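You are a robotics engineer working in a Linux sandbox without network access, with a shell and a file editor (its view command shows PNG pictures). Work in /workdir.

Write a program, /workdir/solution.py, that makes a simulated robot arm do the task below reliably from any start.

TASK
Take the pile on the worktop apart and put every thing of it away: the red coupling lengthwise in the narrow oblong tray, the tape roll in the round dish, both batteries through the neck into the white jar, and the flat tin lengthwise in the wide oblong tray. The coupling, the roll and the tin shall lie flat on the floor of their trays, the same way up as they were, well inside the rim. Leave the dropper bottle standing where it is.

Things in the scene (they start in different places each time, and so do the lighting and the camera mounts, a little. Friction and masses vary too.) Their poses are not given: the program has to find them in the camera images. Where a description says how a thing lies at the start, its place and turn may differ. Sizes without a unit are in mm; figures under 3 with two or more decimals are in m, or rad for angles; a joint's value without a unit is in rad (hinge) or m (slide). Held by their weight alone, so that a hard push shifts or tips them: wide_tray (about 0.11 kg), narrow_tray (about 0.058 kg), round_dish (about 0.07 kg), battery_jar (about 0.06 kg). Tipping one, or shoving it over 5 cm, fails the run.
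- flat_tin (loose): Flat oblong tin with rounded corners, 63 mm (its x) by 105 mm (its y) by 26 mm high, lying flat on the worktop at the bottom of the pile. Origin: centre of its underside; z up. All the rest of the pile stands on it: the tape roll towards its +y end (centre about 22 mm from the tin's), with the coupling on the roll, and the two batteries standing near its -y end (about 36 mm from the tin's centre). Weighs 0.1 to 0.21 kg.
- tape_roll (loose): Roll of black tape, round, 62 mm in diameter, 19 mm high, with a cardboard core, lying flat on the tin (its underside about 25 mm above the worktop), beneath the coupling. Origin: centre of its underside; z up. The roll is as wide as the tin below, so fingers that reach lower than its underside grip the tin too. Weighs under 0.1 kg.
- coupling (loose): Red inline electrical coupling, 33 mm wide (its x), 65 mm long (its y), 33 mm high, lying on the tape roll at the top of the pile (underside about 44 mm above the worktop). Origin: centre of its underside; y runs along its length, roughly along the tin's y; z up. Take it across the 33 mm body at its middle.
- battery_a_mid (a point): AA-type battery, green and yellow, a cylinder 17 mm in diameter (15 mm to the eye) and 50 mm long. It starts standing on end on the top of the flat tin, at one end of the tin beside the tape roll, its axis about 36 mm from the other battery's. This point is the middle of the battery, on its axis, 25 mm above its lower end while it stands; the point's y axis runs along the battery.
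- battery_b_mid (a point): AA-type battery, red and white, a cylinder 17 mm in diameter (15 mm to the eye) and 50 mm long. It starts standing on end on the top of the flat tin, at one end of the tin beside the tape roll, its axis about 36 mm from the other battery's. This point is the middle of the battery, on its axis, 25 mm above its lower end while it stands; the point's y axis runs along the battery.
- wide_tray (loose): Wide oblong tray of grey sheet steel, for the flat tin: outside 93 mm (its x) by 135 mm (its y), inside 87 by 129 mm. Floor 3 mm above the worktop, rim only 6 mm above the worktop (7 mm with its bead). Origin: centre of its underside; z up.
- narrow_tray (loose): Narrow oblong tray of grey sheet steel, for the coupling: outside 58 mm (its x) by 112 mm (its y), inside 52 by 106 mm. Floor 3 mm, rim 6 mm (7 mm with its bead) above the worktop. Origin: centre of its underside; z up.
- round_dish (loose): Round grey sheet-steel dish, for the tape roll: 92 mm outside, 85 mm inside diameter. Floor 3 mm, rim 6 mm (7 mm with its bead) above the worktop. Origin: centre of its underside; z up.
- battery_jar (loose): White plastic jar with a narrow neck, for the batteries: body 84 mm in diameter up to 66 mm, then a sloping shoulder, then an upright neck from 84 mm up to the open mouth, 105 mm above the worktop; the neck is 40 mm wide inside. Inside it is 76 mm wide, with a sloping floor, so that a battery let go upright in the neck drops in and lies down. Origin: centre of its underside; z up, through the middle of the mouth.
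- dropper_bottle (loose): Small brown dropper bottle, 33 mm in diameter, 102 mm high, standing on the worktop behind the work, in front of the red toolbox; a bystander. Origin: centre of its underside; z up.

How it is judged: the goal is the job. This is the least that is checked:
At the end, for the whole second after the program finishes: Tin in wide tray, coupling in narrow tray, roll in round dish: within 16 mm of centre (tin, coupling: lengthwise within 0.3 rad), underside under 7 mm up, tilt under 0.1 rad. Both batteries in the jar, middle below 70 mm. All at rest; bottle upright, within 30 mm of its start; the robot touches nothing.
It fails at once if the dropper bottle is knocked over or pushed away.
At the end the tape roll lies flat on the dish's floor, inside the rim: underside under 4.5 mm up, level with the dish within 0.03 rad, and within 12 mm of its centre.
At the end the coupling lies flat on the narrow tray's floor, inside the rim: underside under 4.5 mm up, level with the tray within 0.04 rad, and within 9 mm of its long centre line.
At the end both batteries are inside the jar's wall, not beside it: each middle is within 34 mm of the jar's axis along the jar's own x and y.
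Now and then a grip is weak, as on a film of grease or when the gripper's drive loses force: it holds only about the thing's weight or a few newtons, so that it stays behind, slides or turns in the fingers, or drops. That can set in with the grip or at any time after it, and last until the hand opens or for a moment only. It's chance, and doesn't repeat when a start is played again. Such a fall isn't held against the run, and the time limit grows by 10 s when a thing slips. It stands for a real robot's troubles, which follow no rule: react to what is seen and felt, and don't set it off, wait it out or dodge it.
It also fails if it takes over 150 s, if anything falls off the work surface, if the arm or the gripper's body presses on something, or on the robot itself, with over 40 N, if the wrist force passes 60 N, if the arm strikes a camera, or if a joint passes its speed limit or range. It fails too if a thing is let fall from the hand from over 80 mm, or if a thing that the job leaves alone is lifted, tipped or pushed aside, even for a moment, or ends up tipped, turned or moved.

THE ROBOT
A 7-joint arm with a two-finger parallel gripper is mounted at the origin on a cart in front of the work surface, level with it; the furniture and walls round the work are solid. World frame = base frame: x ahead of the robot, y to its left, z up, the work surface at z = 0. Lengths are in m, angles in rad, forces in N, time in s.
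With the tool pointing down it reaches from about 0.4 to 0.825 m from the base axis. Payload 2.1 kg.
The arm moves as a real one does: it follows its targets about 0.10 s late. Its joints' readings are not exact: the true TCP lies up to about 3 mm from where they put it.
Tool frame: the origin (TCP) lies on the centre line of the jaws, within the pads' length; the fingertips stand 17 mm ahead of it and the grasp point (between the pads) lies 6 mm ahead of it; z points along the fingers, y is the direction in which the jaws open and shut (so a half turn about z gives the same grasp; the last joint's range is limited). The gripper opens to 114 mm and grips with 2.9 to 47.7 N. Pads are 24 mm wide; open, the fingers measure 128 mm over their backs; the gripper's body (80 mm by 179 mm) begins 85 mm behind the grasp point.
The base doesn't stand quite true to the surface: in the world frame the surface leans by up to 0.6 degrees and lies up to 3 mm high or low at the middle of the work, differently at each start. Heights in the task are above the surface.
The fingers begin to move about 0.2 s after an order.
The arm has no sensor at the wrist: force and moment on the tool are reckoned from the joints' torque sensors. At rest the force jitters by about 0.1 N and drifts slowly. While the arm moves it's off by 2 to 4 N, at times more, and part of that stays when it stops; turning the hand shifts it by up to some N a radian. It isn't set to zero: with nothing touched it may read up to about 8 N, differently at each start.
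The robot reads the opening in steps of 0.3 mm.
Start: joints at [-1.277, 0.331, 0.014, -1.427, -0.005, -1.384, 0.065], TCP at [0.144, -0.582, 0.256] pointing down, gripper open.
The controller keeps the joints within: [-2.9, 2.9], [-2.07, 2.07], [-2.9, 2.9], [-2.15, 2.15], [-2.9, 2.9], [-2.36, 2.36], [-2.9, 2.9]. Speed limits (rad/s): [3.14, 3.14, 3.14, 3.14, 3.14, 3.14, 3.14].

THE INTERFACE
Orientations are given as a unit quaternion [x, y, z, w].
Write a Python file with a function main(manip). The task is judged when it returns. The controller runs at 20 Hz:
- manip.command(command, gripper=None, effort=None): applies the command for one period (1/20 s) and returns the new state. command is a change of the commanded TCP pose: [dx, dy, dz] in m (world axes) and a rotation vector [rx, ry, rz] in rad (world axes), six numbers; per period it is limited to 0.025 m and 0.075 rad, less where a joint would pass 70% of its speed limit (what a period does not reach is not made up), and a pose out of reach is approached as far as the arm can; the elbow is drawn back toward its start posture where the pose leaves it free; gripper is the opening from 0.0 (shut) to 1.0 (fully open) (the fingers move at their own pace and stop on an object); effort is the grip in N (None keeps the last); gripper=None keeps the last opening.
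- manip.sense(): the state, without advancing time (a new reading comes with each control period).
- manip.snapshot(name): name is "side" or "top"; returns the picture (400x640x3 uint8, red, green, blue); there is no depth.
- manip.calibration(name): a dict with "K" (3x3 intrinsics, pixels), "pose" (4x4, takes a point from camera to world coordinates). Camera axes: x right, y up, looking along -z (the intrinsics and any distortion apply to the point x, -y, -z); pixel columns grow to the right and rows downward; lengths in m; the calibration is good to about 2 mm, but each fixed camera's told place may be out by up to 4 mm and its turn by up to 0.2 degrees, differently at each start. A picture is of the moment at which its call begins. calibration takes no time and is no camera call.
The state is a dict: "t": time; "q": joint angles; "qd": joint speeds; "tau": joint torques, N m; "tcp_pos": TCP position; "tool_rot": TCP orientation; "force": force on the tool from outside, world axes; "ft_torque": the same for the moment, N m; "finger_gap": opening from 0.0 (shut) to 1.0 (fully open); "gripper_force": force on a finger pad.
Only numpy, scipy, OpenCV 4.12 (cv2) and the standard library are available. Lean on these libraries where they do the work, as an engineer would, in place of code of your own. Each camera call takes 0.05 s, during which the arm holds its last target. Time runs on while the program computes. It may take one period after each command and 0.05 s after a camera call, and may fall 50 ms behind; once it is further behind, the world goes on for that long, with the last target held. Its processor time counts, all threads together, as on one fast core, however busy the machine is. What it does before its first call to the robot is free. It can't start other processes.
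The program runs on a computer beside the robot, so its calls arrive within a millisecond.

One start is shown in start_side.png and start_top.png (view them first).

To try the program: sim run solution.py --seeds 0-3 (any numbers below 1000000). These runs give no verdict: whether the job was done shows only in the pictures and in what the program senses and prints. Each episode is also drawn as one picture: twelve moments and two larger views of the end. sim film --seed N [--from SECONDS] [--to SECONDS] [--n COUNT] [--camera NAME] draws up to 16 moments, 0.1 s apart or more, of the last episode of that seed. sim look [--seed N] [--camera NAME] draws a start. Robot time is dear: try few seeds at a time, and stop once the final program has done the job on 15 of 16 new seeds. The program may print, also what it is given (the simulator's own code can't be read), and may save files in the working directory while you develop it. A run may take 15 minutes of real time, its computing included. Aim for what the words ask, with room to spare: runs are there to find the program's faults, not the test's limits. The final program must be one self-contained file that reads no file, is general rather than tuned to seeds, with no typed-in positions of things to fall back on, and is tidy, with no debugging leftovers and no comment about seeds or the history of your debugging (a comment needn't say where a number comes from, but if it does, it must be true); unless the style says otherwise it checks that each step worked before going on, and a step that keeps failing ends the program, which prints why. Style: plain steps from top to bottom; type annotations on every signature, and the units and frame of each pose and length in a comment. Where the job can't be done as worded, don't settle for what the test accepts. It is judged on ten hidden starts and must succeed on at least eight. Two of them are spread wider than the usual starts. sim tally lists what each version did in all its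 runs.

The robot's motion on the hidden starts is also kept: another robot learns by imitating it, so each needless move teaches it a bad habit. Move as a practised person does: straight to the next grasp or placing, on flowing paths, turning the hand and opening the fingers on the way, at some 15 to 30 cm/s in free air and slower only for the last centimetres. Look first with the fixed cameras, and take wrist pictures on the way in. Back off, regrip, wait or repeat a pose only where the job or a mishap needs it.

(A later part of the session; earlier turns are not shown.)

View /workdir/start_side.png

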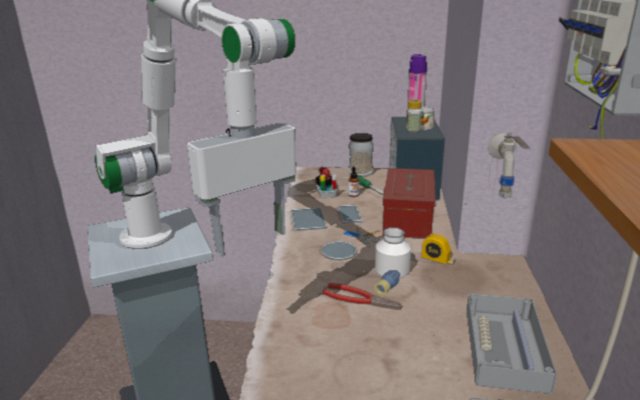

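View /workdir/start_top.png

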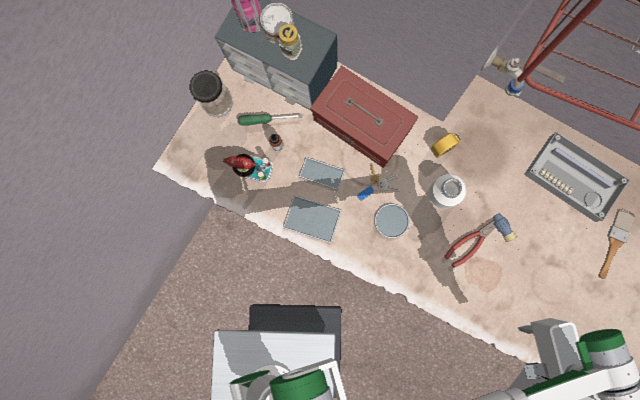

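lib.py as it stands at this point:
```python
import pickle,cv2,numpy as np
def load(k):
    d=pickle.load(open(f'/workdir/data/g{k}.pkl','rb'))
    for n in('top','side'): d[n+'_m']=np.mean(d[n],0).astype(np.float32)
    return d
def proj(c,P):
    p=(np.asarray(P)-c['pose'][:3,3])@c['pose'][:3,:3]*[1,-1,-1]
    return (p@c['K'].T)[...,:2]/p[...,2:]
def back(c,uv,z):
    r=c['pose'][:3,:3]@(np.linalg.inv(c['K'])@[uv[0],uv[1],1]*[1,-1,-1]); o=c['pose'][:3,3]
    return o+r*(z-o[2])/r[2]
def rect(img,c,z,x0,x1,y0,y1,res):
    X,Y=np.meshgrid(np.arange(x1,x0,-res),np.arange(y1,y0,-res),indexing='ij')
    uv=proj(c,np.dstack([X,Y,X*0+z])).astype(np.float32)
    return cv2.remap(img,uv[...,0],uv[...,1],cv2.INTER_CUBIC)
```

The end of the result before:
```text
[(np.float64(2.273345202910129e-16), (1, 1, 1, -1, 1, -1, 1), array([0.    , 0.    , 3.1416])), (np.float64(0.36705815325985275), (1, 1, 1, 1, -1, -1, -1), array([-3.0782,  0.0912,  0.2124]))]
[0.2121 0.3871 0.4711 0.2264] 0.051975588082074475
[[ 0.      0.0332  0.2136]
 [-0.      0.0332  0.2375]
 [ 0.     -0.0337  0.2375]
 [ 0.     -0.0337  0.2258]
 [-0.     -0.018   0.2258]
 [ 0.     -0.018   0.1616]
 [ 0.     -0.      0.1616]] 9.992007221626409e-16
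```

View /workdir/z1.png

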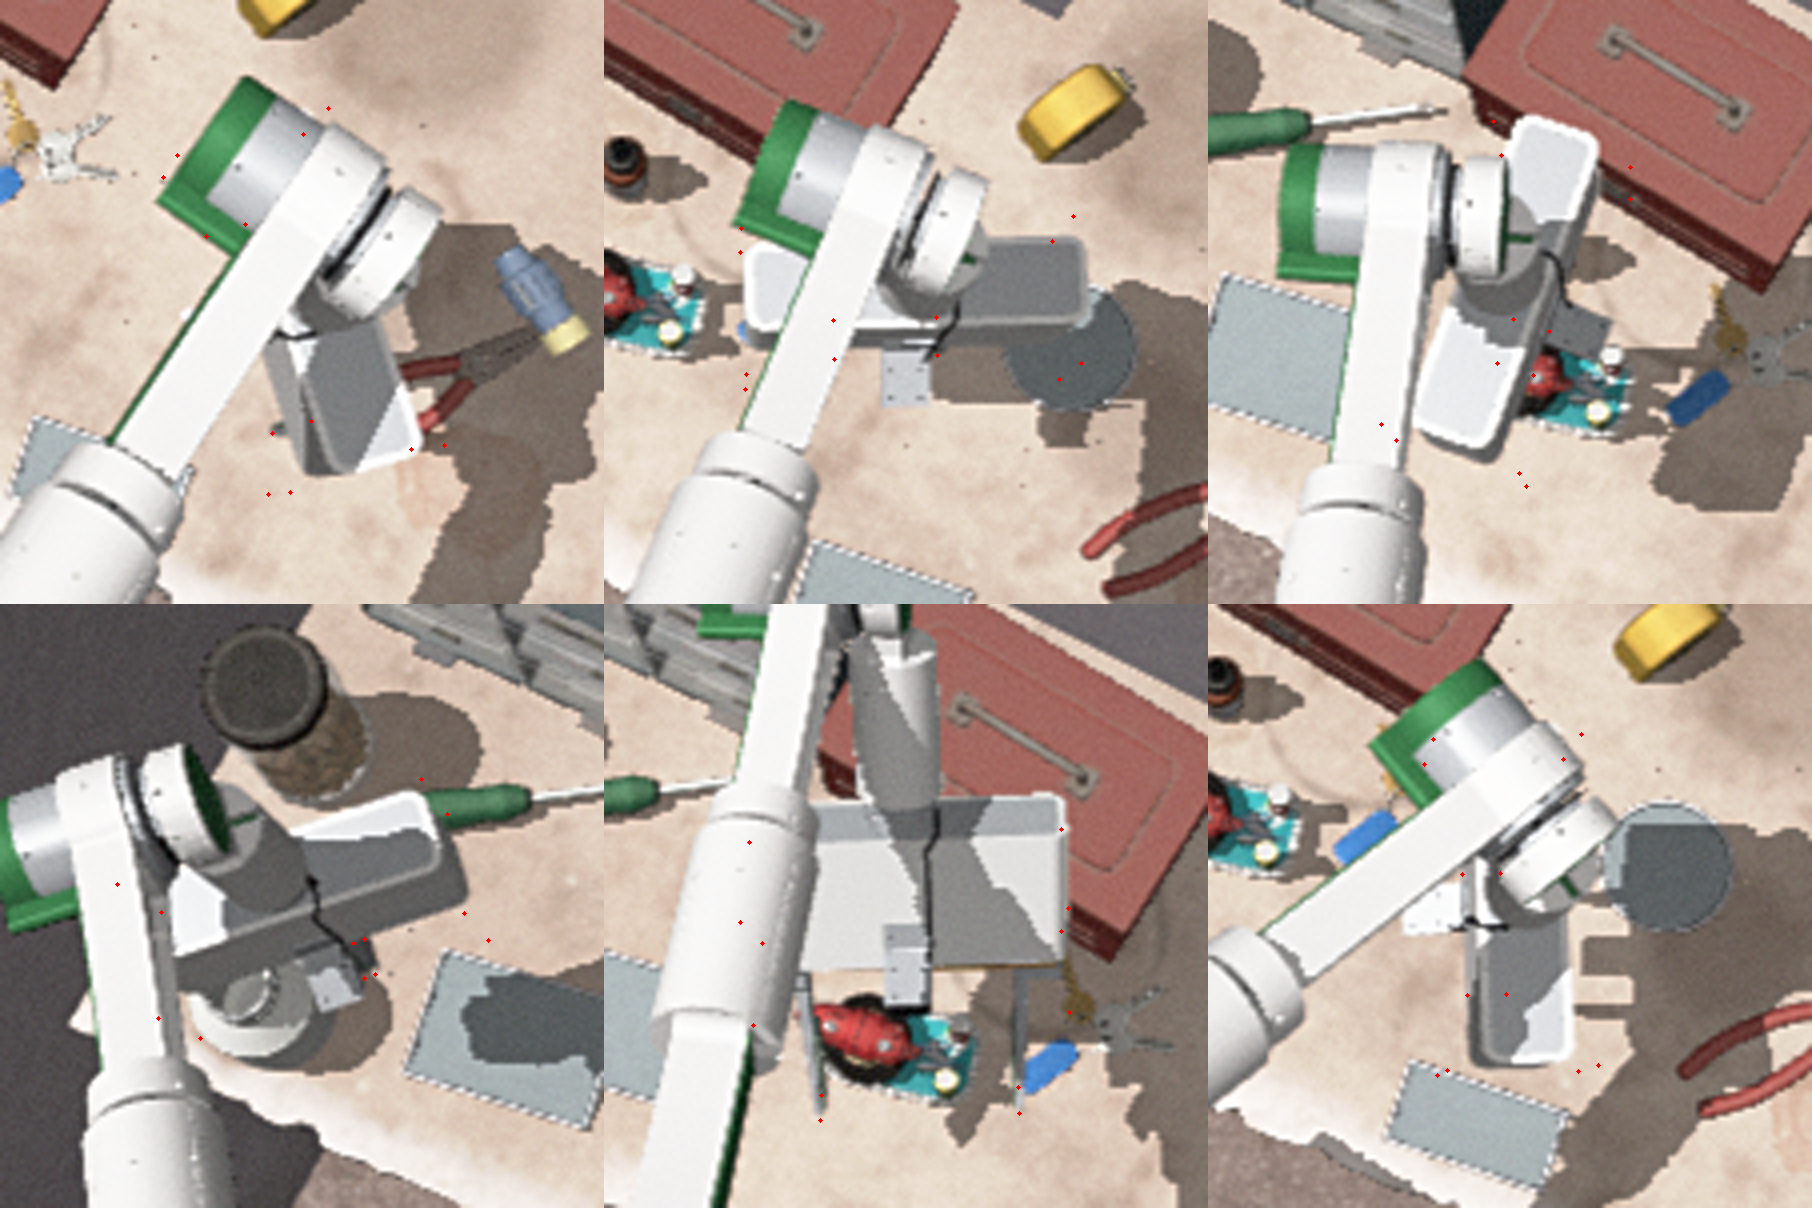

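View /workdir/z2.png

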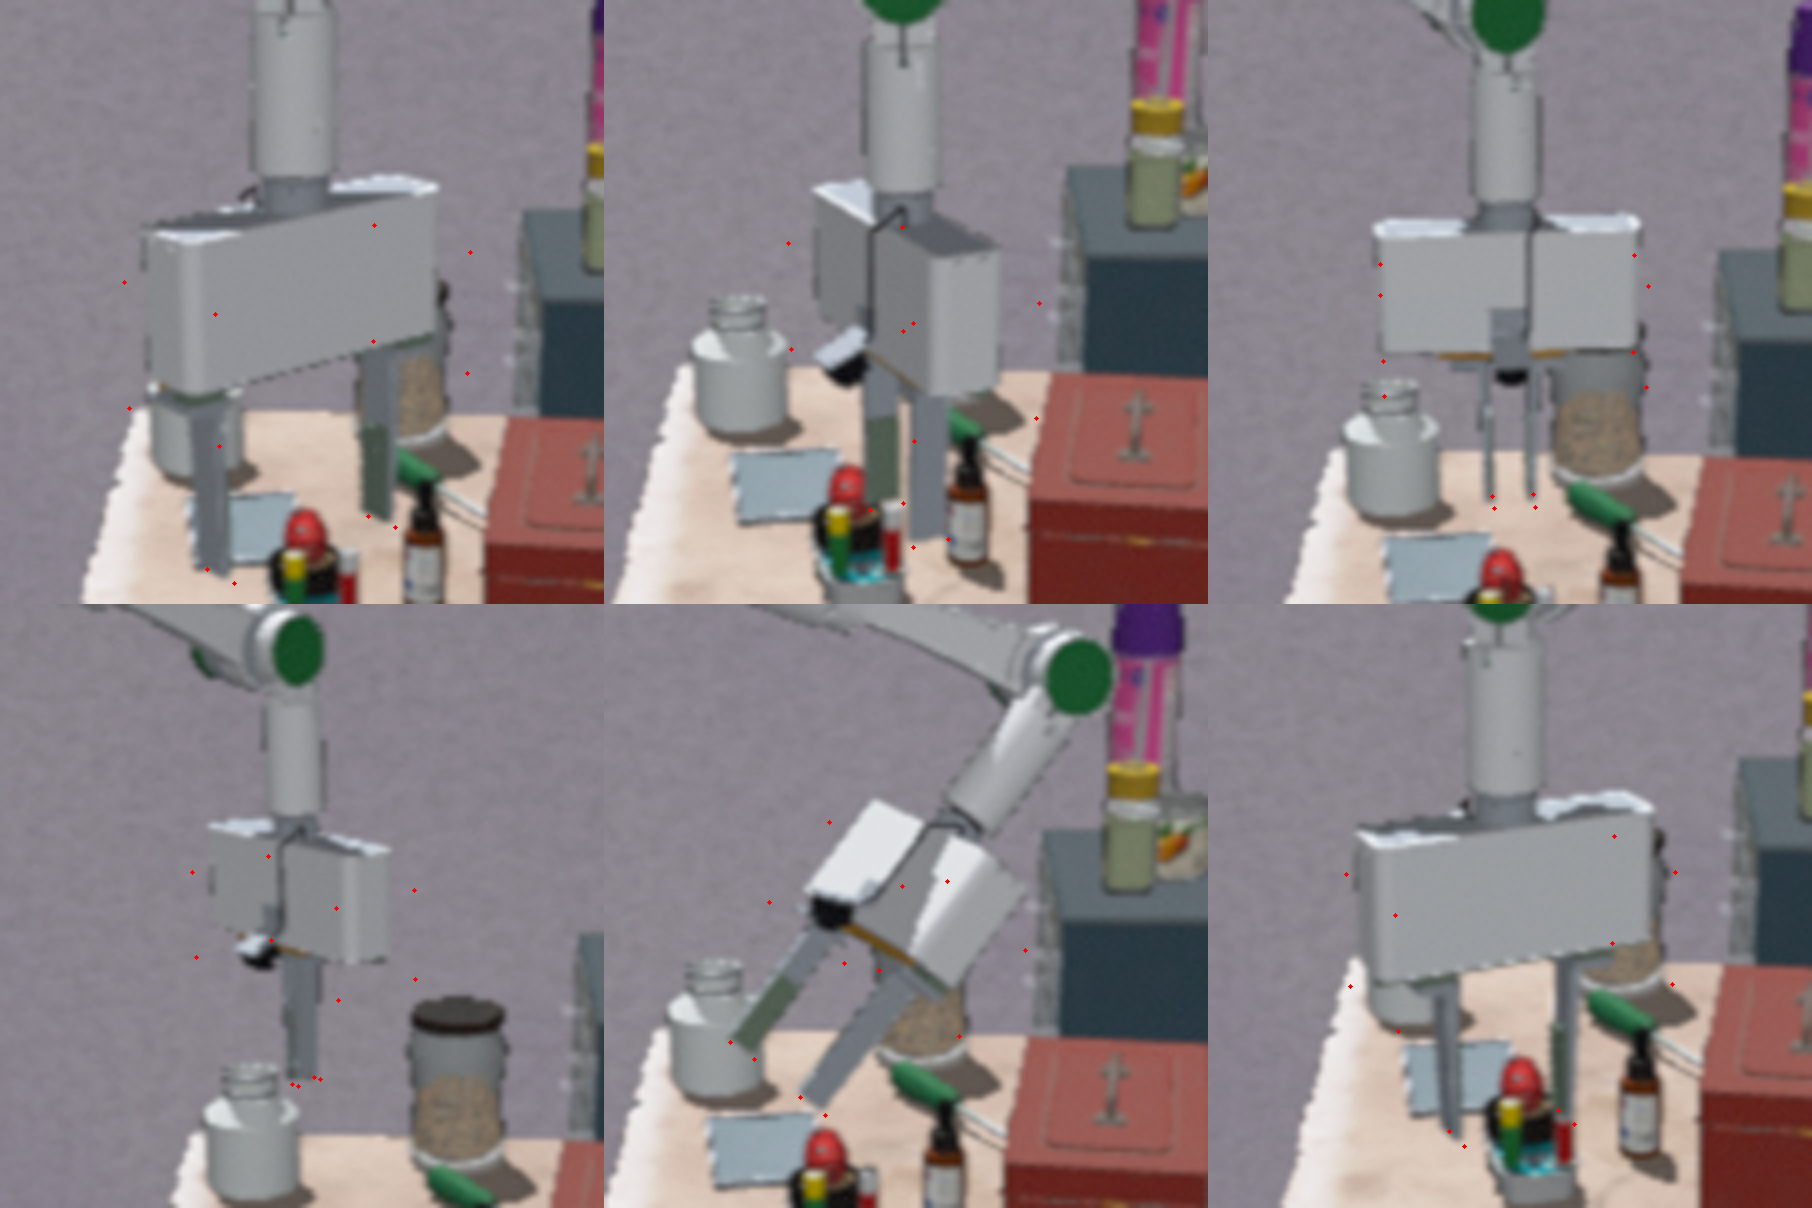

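```bash
cd /workdir; cat > m5.py <<'E'
from lib import *
T=[];U=[]
for k in range(12):
    d=load(k); r=rect(d['top'][0].astype(np.float32),d['top_c'],0.005,.28,.76,-.62,.32,.0016)
    l=np.log(np.clip(r,0,255)+10); w=l[...,0]-l[...,2]
    T.append(np.clip(128+w*400,0,255))
    s=d['side'][0][140:330,240:520].astype(np.float32); l=np.log(s+10);U.append(cv2.resize(np.clip(128+(l[...,0]-l[...,2])*400,0,255),None,fx=2,fy=2))
cv2.imwrite('z1.png',np.vstack([np.hstack(T[i:i+3]) for i in range(0,12,3)]).astype('u1'))
J=[(222,222),(938,280),(1283,163),(216,512),(1037,568),(1428,594),(92,875),(790,924),(1440,927),(446,1316),(773,1232),(1273,1240)]
T=[]
for k,(u,v) in enumerate(J):
    d=load(k);uv=(u%600/1.5+140,v%360/1.5+60);P=back(d['top_c'],uv,.066)
    t=cv2.resize(cv2.getRectSubPix(d['top'][0],(60,60),tuple(map(int,uv))),None,fx=5,fy=5,interpolation=cv2.INTER_CUBIC)
    s=cv2.resize(cv2.getRectSubPix(d['side'][0],(60,60),tuple(map(int,proj(d['side_c'],P)))),None,fx=5,fy=5,interpolation=cv2.INTER_CUBIC)
    T.append(np.hstack([t,s])[...,::-1])
cv2.imwrite('z2.png',np.vstack([np.hstack(T[i:i+3]) for i in range(0,12,3)]))
E
python3 m5.py
```

View /workdir/z1.png

View /workdir/z2.png

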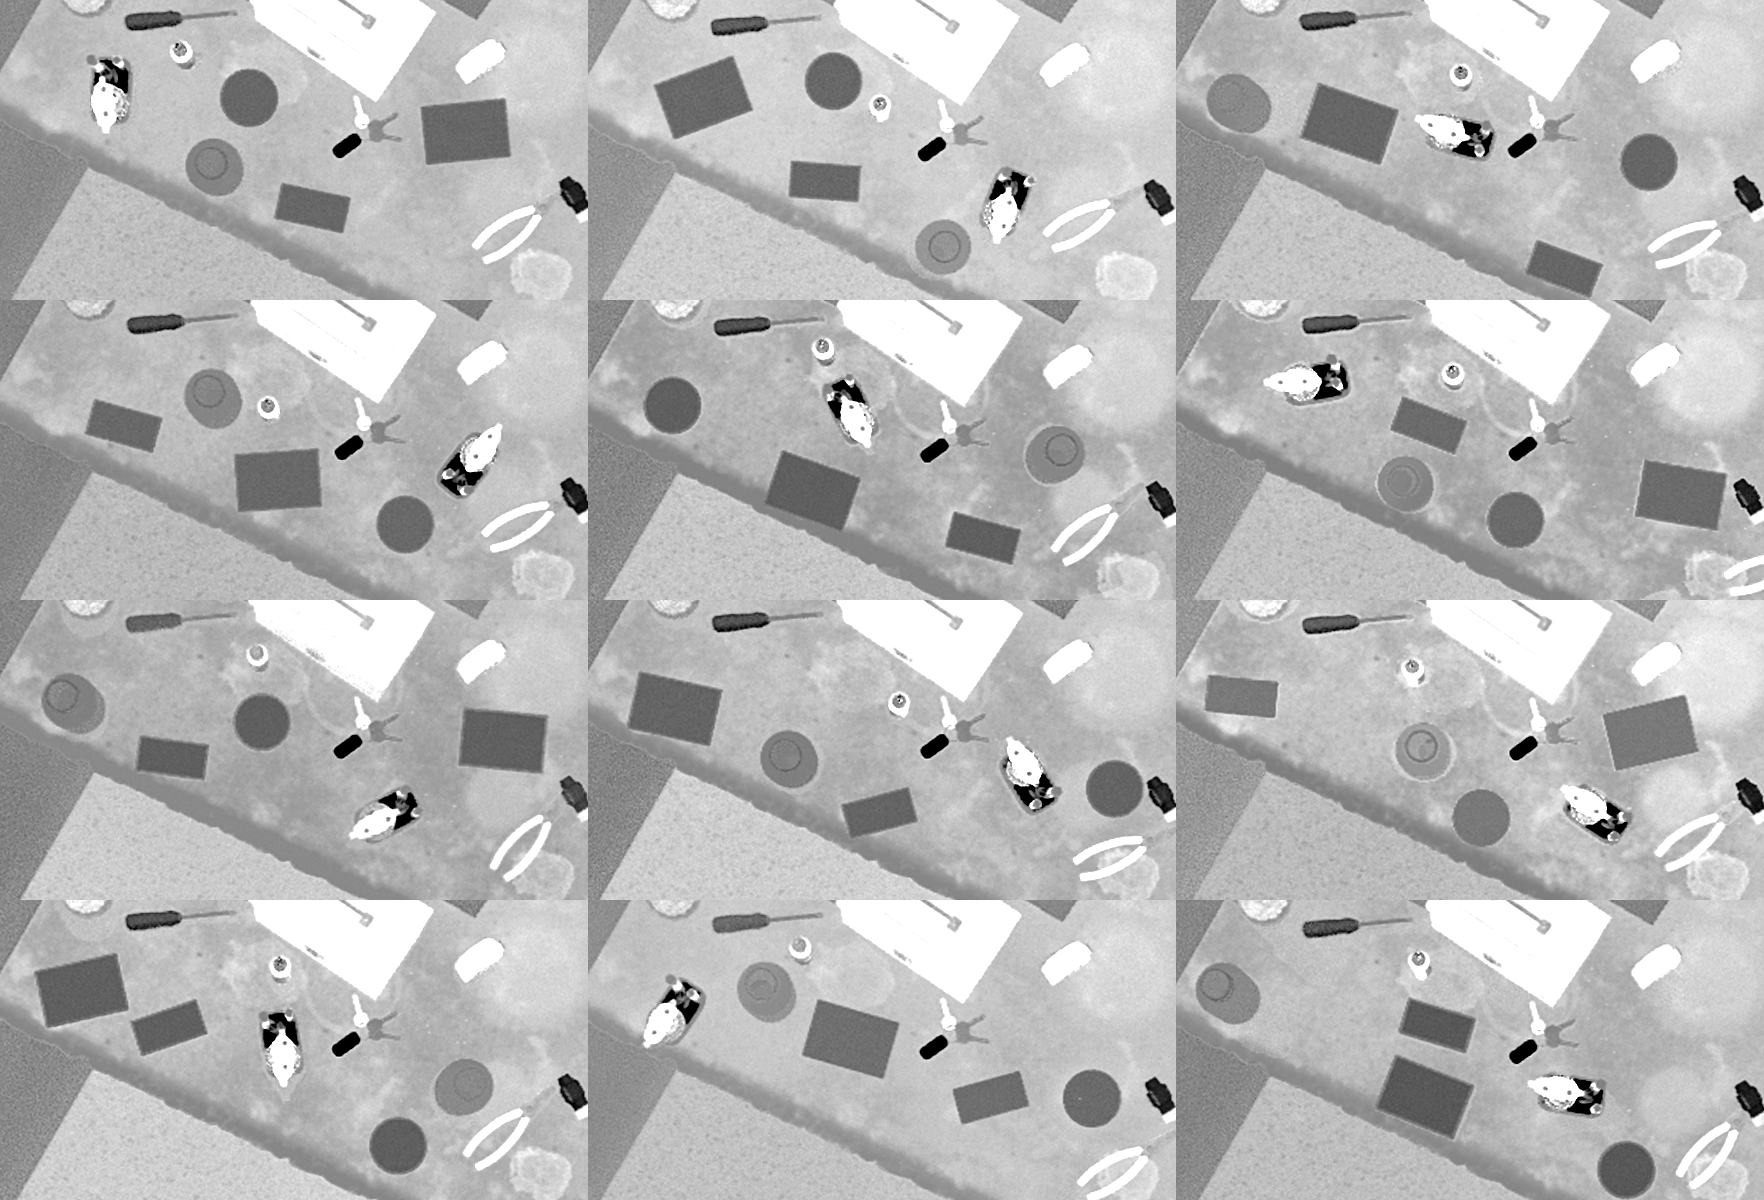

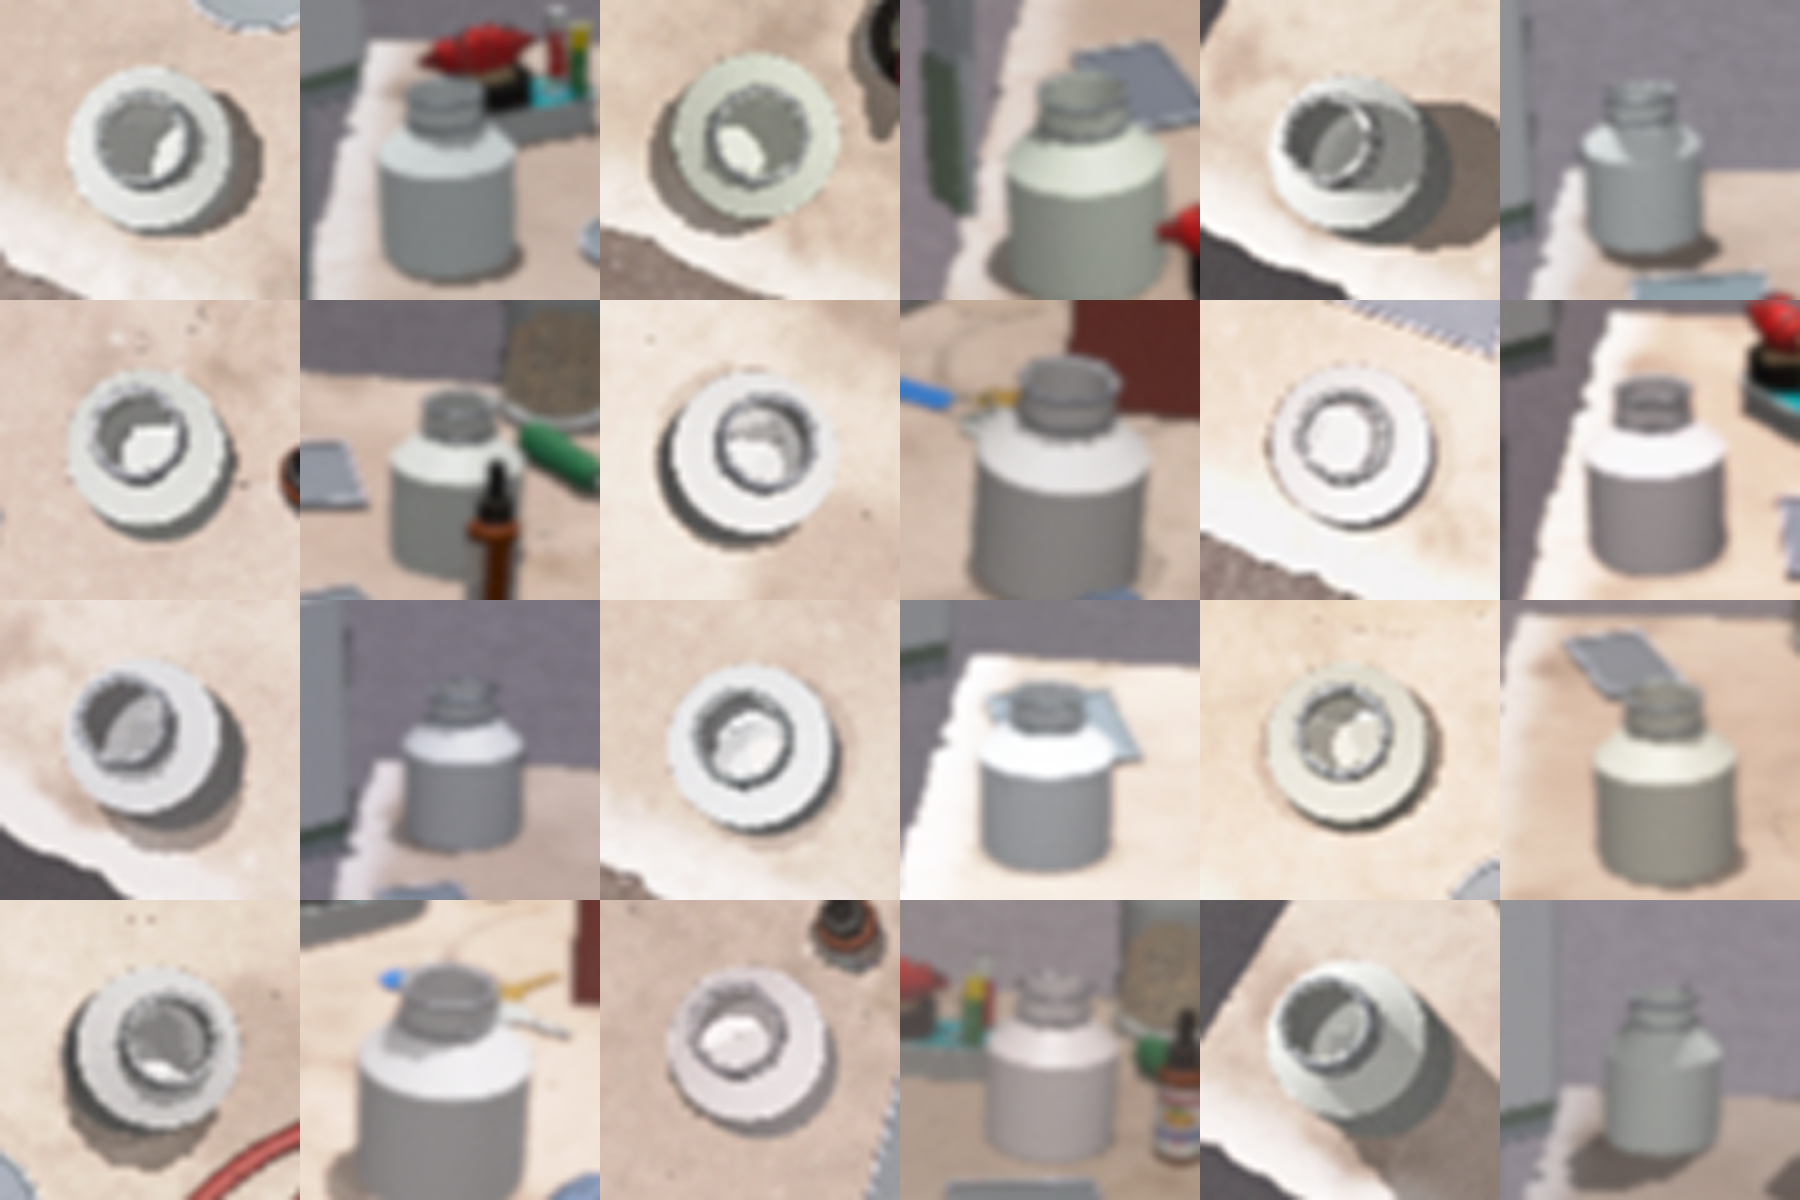

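```bash
cd /workdir; cat > p1.py <<'E'
"""Take the pile apart and put the coupling, the batteries, the tape roll and the tin away.

Lengths are in m, angles in rad, forces in N. Positions are in the world (base) frame unless a
comment says otherwise; a "height" is measured from the worktop. A yaw is a turn about world z.
"""
from __future__ import annotations

from dataclasses import dataclass, field
from typing import Any, Callable

import cv2
import numpy as np
from scipy.optimize import least_squares
from scipy.spatial.transform import Rotation

Array = np.ndarray
cv2.setNumThreads(1)


class Failure(Exception):
    """A step cannot be done; the message says why."""


# ---------------------------------------------------------------------------------- shapes

def oblong(width: float, length: float, radius: float, *levels: float) -> Array:
    """Corner points (m) of a centred, rounded rectangle, width along x, at each z of levels."""
    angle = (np.arange(24) + 0.5) * np.pi / 12
    ring = np.c_[np.cos(angle), np.sin(angle)]
    ring = np.sign(ring) * [width / 2 - radius, length / 2 - radius] + radius * ring
    return np.vstack([np.c_[ring, np.full(24, z)] for z in levels])


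def disc(diameter: float, *levels: float) -> Array:
    """Points (m) of a centred circle at each z of levels."""
    return oblong(diameter, diameter, diameter / 2, *levels)


def spindle(profile: list[tuple[float, float]], level: float) -> Array:
    """Points (m) of a round body along y, axis at z = level; profile lists (y, diameter)."""
    return np.vstack([disc(diameter, y) for y, diameter in profile])[:, [0, 2, 1]] + [0, 0, level]


def block(low: tuple[float, ...], high: tuple[float, ...], pitch: float) -> Array:
    """Points (m) that fill a box from corner low to corner high, at most pitch apart."""
    axes = [np.linspace(a, b, int(np.ceil((b - a) / pitch)) + 1) for a, b in zip(low, high)]
    return np.stack(np.meshgrid(*axes), -1).reshape(-1, len(low))


def turned(points: Array, yaw: float) -> Array:
    """Points (m) turned by yaw about z."""
    return Rotation.from_euler("z", yaw).apply(points)


@dataclass(frozen=True)
class Shape:
    """A thing in its own frame (m; origin at the centre of its underside, y lengthwise)."""
    parts: list[Array]   # convex parts whose outlines show in a picture; the first is its body
    level: float         # z of the outline that shows best from above
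    width: float         # across x
    length: float        # along y
    top: float           # z of its highest point


SHAPES = {
    "wide tray": Shape([oblong(.093, .135, .002, 0, .007)], .005, .093, .135, .007),
    "narrow tray": Shape([oblong(.058, .112, .002, 0, .007)], .005, .058, .112, .007),
    "dish": Shape([disc(.092, 0, .007)], .005, .092, .092, .007),
    "jar": Shape([disc(.084, 0, .066), disc(.084, .066), disc(.046, .105)], .066, .084, .084, .105),
    "bottle": Shape([disc(.033, 0, .065)], .065, .033, .033, .102),
    "tin": Shape([oblong(.063, .105, .013, 0, .025)], .025, .063, .105, .025),
    "roll": Shape([disc(.062, 0, .019)], .019, .062, .062, .019),
    "coupling": Shape([spindle([(-.041, .009), (-.028, .024), (-.012, .033), (.012, .033),
                                (.028, .024), (.041, .009)], .0165)], .0165, .033, .065, .033),
    "standing battery": Shape([disc(.015, .050)], .050, .017, .017, .050),
    "lying battery": Shape([spindle([(-.025, .015), (.025, .015)], .0085)], .0085, .017, .050, .017),
}

# The hand's housing as it shows in pictures, in the tool frame (m): whole, and its upper face.
HOUSING = [oblong(.046, .179, .008, -.095, -.190), oblong(.046, .179, .008, -.190)]

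# The arm's links: axis of each joint, and the offset (m) that follows it in the joint's frame.
JOINT_AXES = np.array([[0, 0, 1], [0, 1, 0], [0, 0, 1], [0, -1, 0], [0, 0, 1], [0, -1, 0], [0, 0, 1]])
LINKS = np.array([[0, 0, .2136], [0, .0664, 0], [0, 0, .475], [0, -.0674, 0], [0, 0, .4516],
                  [0, -.036, 0], [0, 0, .3232]])


def skeleton(joints: Array) -> Array:
    """World positions (m) of the seven links' ends (the last is the TCP) and the wrist motor's."""
    frame, ends = np.eye(3), [np.zeros(3)]
    for turn, link in zip(Rotation.from_rotvec(JOINT_AXES * joints[:, None]).as_matrix(), LINKS):
        frame = frame @ turn
        ends.append(ends[-1] + frame @ link)
    return np.array(ends[1:] + [ends[5] + 2.0 * (ends[5] - ends[6])])


# --------------------------------------------------------------------------------- cameras

class Camera:
    """A fixed camera, whose told pose is corrected by sightings of the robot's own hand."""

    def __init__(self, calibration: dict[str, Array]) -> None:
        self.matrix = np.array(calibration["K"])
        self.told = np.array(calibration["pose"])   # camera to world, m
        self.sightings: list[Array] = []            # world point (m) and its pixel
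        self.correct(np.zeros(6))

    def correct(self, change: Array) -> None:
        """Take the told pose, shifted (m) and turned (rotation vector) by change, world axes."""
        self.origin = self.told[:3, 3] + change[:3]
        axes = Rotation.from_rotvec(change[3:]).as_matrix() @ self.told[:3, :3] * [1, -1, -1]
        self.to_pixels = self.matrix @ axes.T

    def project(self, points: Array) -> Array:
        """Pixels of world points (m)."""
        seen = (points - self.origin) @ self.to_pixels.T
        return seen[..., :2] / seen[..., 2:]

    def ray(self, pixel: Array) -> Array:
        """World direction in which a pixel looks."""
        return np.linalg.solve(self.to_pixels, [*pixel, 1.0])

    def learn(self, point: Array, pixel: Array) -> None:
        """Add a sighting of a world point (m) and fit the pose to all sightings."""
        self.sightings.append(np.r_[point, pixel])
        seen = np.array(self.sightings)
        spread = np.array([.003] * 3 + [.002] * 3)   # expected error of the told pose, m and rad

        def misfit(change: Array) -> Array:
            self.correct(change * spread)
            return np.r_[(self.project(seen[:, :3]) - seen[:, 3:]).ravel() / 0.35, change]

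        self.correct(least_squares(misfit, np.zeros(6), loss="soft_l1", f_scale=2.0).x * spread)


def sample(image: Array, pixels: Array) -> Array:
    """The image's values at a two-dimensional array of (column, row) pixels."""
    return cv2.remap(image, pixels.astype(np.float32), None, cv2.INTER_LINEAR,
                     borderMode=cv2.BORDER_REPLICATE)


def ramp(values: Array, low: float, high: float) -> Array:
    """0 at low, 1 at high, linear between and constant beyond."""
    return np.clip((values - low) / (high - low), 0, 1)


def outline(camera: Camera, parts: list[Array]) -> tuple[Array, Array]:
    """Pixels along the outlines of convex parts (world, m), and the unit normals there."""
    points, normals = [], []
    for part in parts:
        hull = cv2.convexHull(camera.project(part).astype(np.float32))[:, 0]
        hull = np.vstack([hull, hull[:1]])
        run = np.r_[0, np.cumsum(np.linalg.norm(np.diff(hull, axis=0), axis=1))]
        stations = np.linspace(0, run[-1], int(np.clip(run[-1], 24, 120)), endpoint=False)
        ring = np.c_[np.interp(stations, run, hull[:, 0]), np.interp(stations, run, hull[:, 1])]
        along = np.roll(ring, -1, 0) - np.roll(ring, 1, 0)
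        points.append(ring)
        normals.append(along[:, ::-1] * [1, -1] / np.linalg.norm(along, axis=1, keepdims=True))
    return np.vstack(points), np.vstack(normals)


def arm_mask(camera: Camera, bones: Array, housing: Array | None) -> Array:
    """Picture-sized mask of what the arm (its skeleton) and the housing (world, m) cover."""
    mask = np.zeros((400, 640), np.uint8)
    pixels = camera.project(bones).round().astype(int).tolist()
    for a, b, diameter in ((0, 1, .14), (1, 2, .11), (2, 3, .14), (3, 4, .06), (5, 7, .075)):
        depth = np.linalg.norm(bones[[a, b]].mean(0) - camera.origin)
        cv2.line(mask, pixels[a], pixels[b], 1, int(diameter * camera.matrix[0, 0] / depth))
    if housing is not None:
        cv2.fillConvexPoly(mask, cv2.convexHull(camera.project(housing).astype(np.int32)), 1)
        cv2.line(mask, pixels[5], pixels[6], 1, 26)
        mask = cv2.dilate(mask, np.ones((5, 5), np.uint8))
    return mask


class View:
    """One picture, as log colours, with the arm's state at the moment it was taken."""

    def __init__(self, camera: Camera, picture: Array, state: dict[str, Any]) -> None:
        self.camera = camera
        self.log = cv2.LUT(picture, np.log(np.arange(256, dtype=np.float32) + 15))
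        self.bones = skeleton(np.array(state["q"]))
        tool = Rotation.from_quat(state["tool_rot"])
        self.housing = [tool.apply(part) + state["tcp_pos"] for part in HOUSING]   # world, m
        self.covered = arm_mask(camera, self.bones, self.housing[0])

    def align(self, parts: list[Array], centre: Array, reach: float, spin: float = 0.0,
              brightness: float = 0.3, covered: Array | None = None) -> tuple[Array, float, float]:
        """Slide the outlines of parts (world, m) onto the picture's edges.

        They may shift by reach (pixels) and turn by spin (rad) about centre (world, m);
        brightness weighs light-dark edges against colour edges. Returns the centre's pixel, the
        turn as a yaw seen from above, and the quality of the fit (0 to 1).
        """
        points, normals = outline(self.camera, parts)
        free = sample(self.covered if covered is None else covered, points[None])[0] == 0
        pivot = self.camera.project(centre)
        if free.mean() < 0.3:
            return pivot, 0.0, 0.0
        points, normals = points[free], normals[free]
        lever = (points - pivot)[:, 1] * normals[:, 0] - (points - pivot)[:, 0] * normals[:, 1]
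        scale = max(np.abs(lever).max(), 1.0)
        half = int(4 * (1.42 * reach + spin * scale + 1.5))
        offsets = np.arange(-half - 3, half + 4) / 4
        across = sample(self.log, points[:, None] + normals[:, None] * offsets[:, None])
        across = across @ np.array([[1, 0, -1], [-.7, 1.4, -.7], [brightness / 3] * 3], np.float32).T
        edge = np.linalg.norm(across[:, 6:] - across[:, :-6], axis=2)
        edge = (edge / (edge.max(1, keepdims=True) + 0.05)).astype(np.float32)
        best = np.zeros(3)
        for span, pitch in ((np.array([reach, reach, spin * scale]), 0.7),
                            (np.array([0.5, 0.5, 0.5 * (spin > 0)]), 0.125)):
            moves = best + block(-span, span, pitch)
            column = half + 4 * moves @ np.c_[normals, lever / scale].T
            row = np.broadcast_to(np.arange(len(points)), column.shape)
            quality = sample(edge, np.dstack([column, row])).mean(1)
            best = moves[quality.argmax()]
        return pivot + best[:2], best[2] / scale, float(quality.max())
E
cat > h1.py <<'E'
import pickle,time,p1
from p1 import *
from scipy.optimize import minimize
np.set_printoptions(precision=4,suppress=True,linewidth=200)
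d=pickle.load(open('data/probe.pkl','rb'))
cams={n:Camera(d['c'][n]) for n in d['c']}
def ev(x,pr=False):
    p1.HOUSING[:]=[oblong(x[0],x[1],x[2],x[3],x[4]),oblong(x[0],x[1],x[2],x[4])]
    Q=[];sp=0
    for n in cams:
        S=[]
        for p in d['P']:
            v=View(cams[n],p[n],p['s']);c=v.housing[0].mean(0)
            px,_,q=v.align(v.housing,c,4,covered=arm_mask(v.camera,v.bones,None))
            Q.append(q);S.append(px-v.camera.project(c))
            if pr: print(n,S[-1],round(q,3))
    return -np.mean(Q)
x=np.array([.046,.179,.008,-.095,-.19])
for it in range(2):
  for i in range(5):
    c=[x+np.eye(5)[i]*k*.001 for k in range(-5,6)];e=[ev(y) for y in c];x=c[np.argmin(e)];print(i,x,np.round(e,3))
ev(x,True)
T=[]
for n in cams:
  U=[]
  for p in d['P'][:6]:
    v=View(cams[n],p[n],p['s']);c=v.housing[0].mean(0);m=arm_mask(v.camera,v.bones,None);px,_,q=v.align(v.housing,c,4,covered=m)
    im=p[n].copy();im[m>0,0]//=2;im[v.covered>0,2]//=2;im=cv2.resize(im,None,fx=4,fy=4,interpolation=cv2.INTER_CUBIC)
    for u in outline(v.camera,v.housing)[0]+px-v.camera.project(c): cv2.circle(im,tuple((u*4+1.5).round().astype(int)),1,(255,0,0),-1)
    U.append(cv2.getRectSubPix(im,(600,450),tuple(px*4)))
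  T+=[np.hstack(U[:3]),np.hstack(U[3:])]
cv2.imwrite('z1.png',np.vstack(T)[...,::-1])
E
python3 h1.py
```

View /workdir/z1.png

```text
0 [ 0.044  0.179  0.008 -0.095 -0.19 ] [-0.438 -0.448 -0.453 -0.454 -0.451 -0.448 -0.446 -0.436 -0.422 -0.411 -0.408]
1 [ 0.044  0.178  0.008 -0.095 -0.19 ] [-0.443 -0.445 -0.449 -0.454 -0.455 -0.454 -0.45  -0.445 -0.44  -0.437 -0.435]
2 [ 0.044  0.178  0.008 -0.095 -0.19 ] [-0.443 -0.446 -0.45  -0.453 -0.455 -0.455 -0.455 -0.454 -0.452 -0.447 -0.443]
3 [ 0.044  0.178  0.008 -0.1   -0.19 ] [-0.467 -0.46  -0.456 -0.455 -0.455 -0.455 -0.454 -0.452 -0.45  -0.447 -0.445]
4 [ 0.044  0.178  0.008 -0.1   -0.185] [-0.449 -0.451 -0.452 -0.454 -0.46  -0.467 -0.475 -0.479 -0.481 -0.482 -0.486]
0 [ 0.046  0.178  0.008 -0.1   -0.185] [-0.456 -0.463 -0.47  -0.478 -0.483 -0.486 -0.491 -0.497 -0.493 -0.482 -0.465]
1 [ 0.046  0.179  0.008 -0.1   -0.185] [-0.486 -0.488 -0.489 -0.49  -0.494 -0.497 -0.497 -0.494 -0.488 -0.482 -0.477]
2 [ 0.046  0.179  0.01  -0.1   -0.185] [-0.476 -0.48  -0.485 -0.49  -0.494 -0.497 -0.499 -0.5   -0.499 -0.496 -0.492]
3 [ 0.046  0.179  0.01  -0.102 -0.185] [-0.502 -0.509 -0.511 -0.512 -0.508 -0.5   -0.494 -0.491 -0.487 -0.482 -0.474]
4 [ 0.046  0.179  0.01  -0.102 -0.185] [-0.484 -0.489 -0.494 -0.499 -0.508 -0.512 -0.511 -0.507 -0.497 -0.483 -0.47 ]
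top [ 0.   -0.25] 0.616
top [-0.25  0.  ] 0.598
top [ 0.6667 -1.0833] 0.584
top [ 0.7917 -1.3333] 0.555
top [ 0.6667 -0.25  ] 0.548
top [ 0.125  -1.5833] 0.531
top [-0.125  -0.5417] 0.58
side [-0.9167  0.25  ] 0.429
side [-1.5833  0.25  ] 0.448
side [-1.0833  0.    ] 0.491
side [-0.6667 -0.4167] 0.458
side [-1.75 -0.25] 0.448
side [ 0.   -0.25] 0.413
side [-1.2083  0.125 ] 0.465
```

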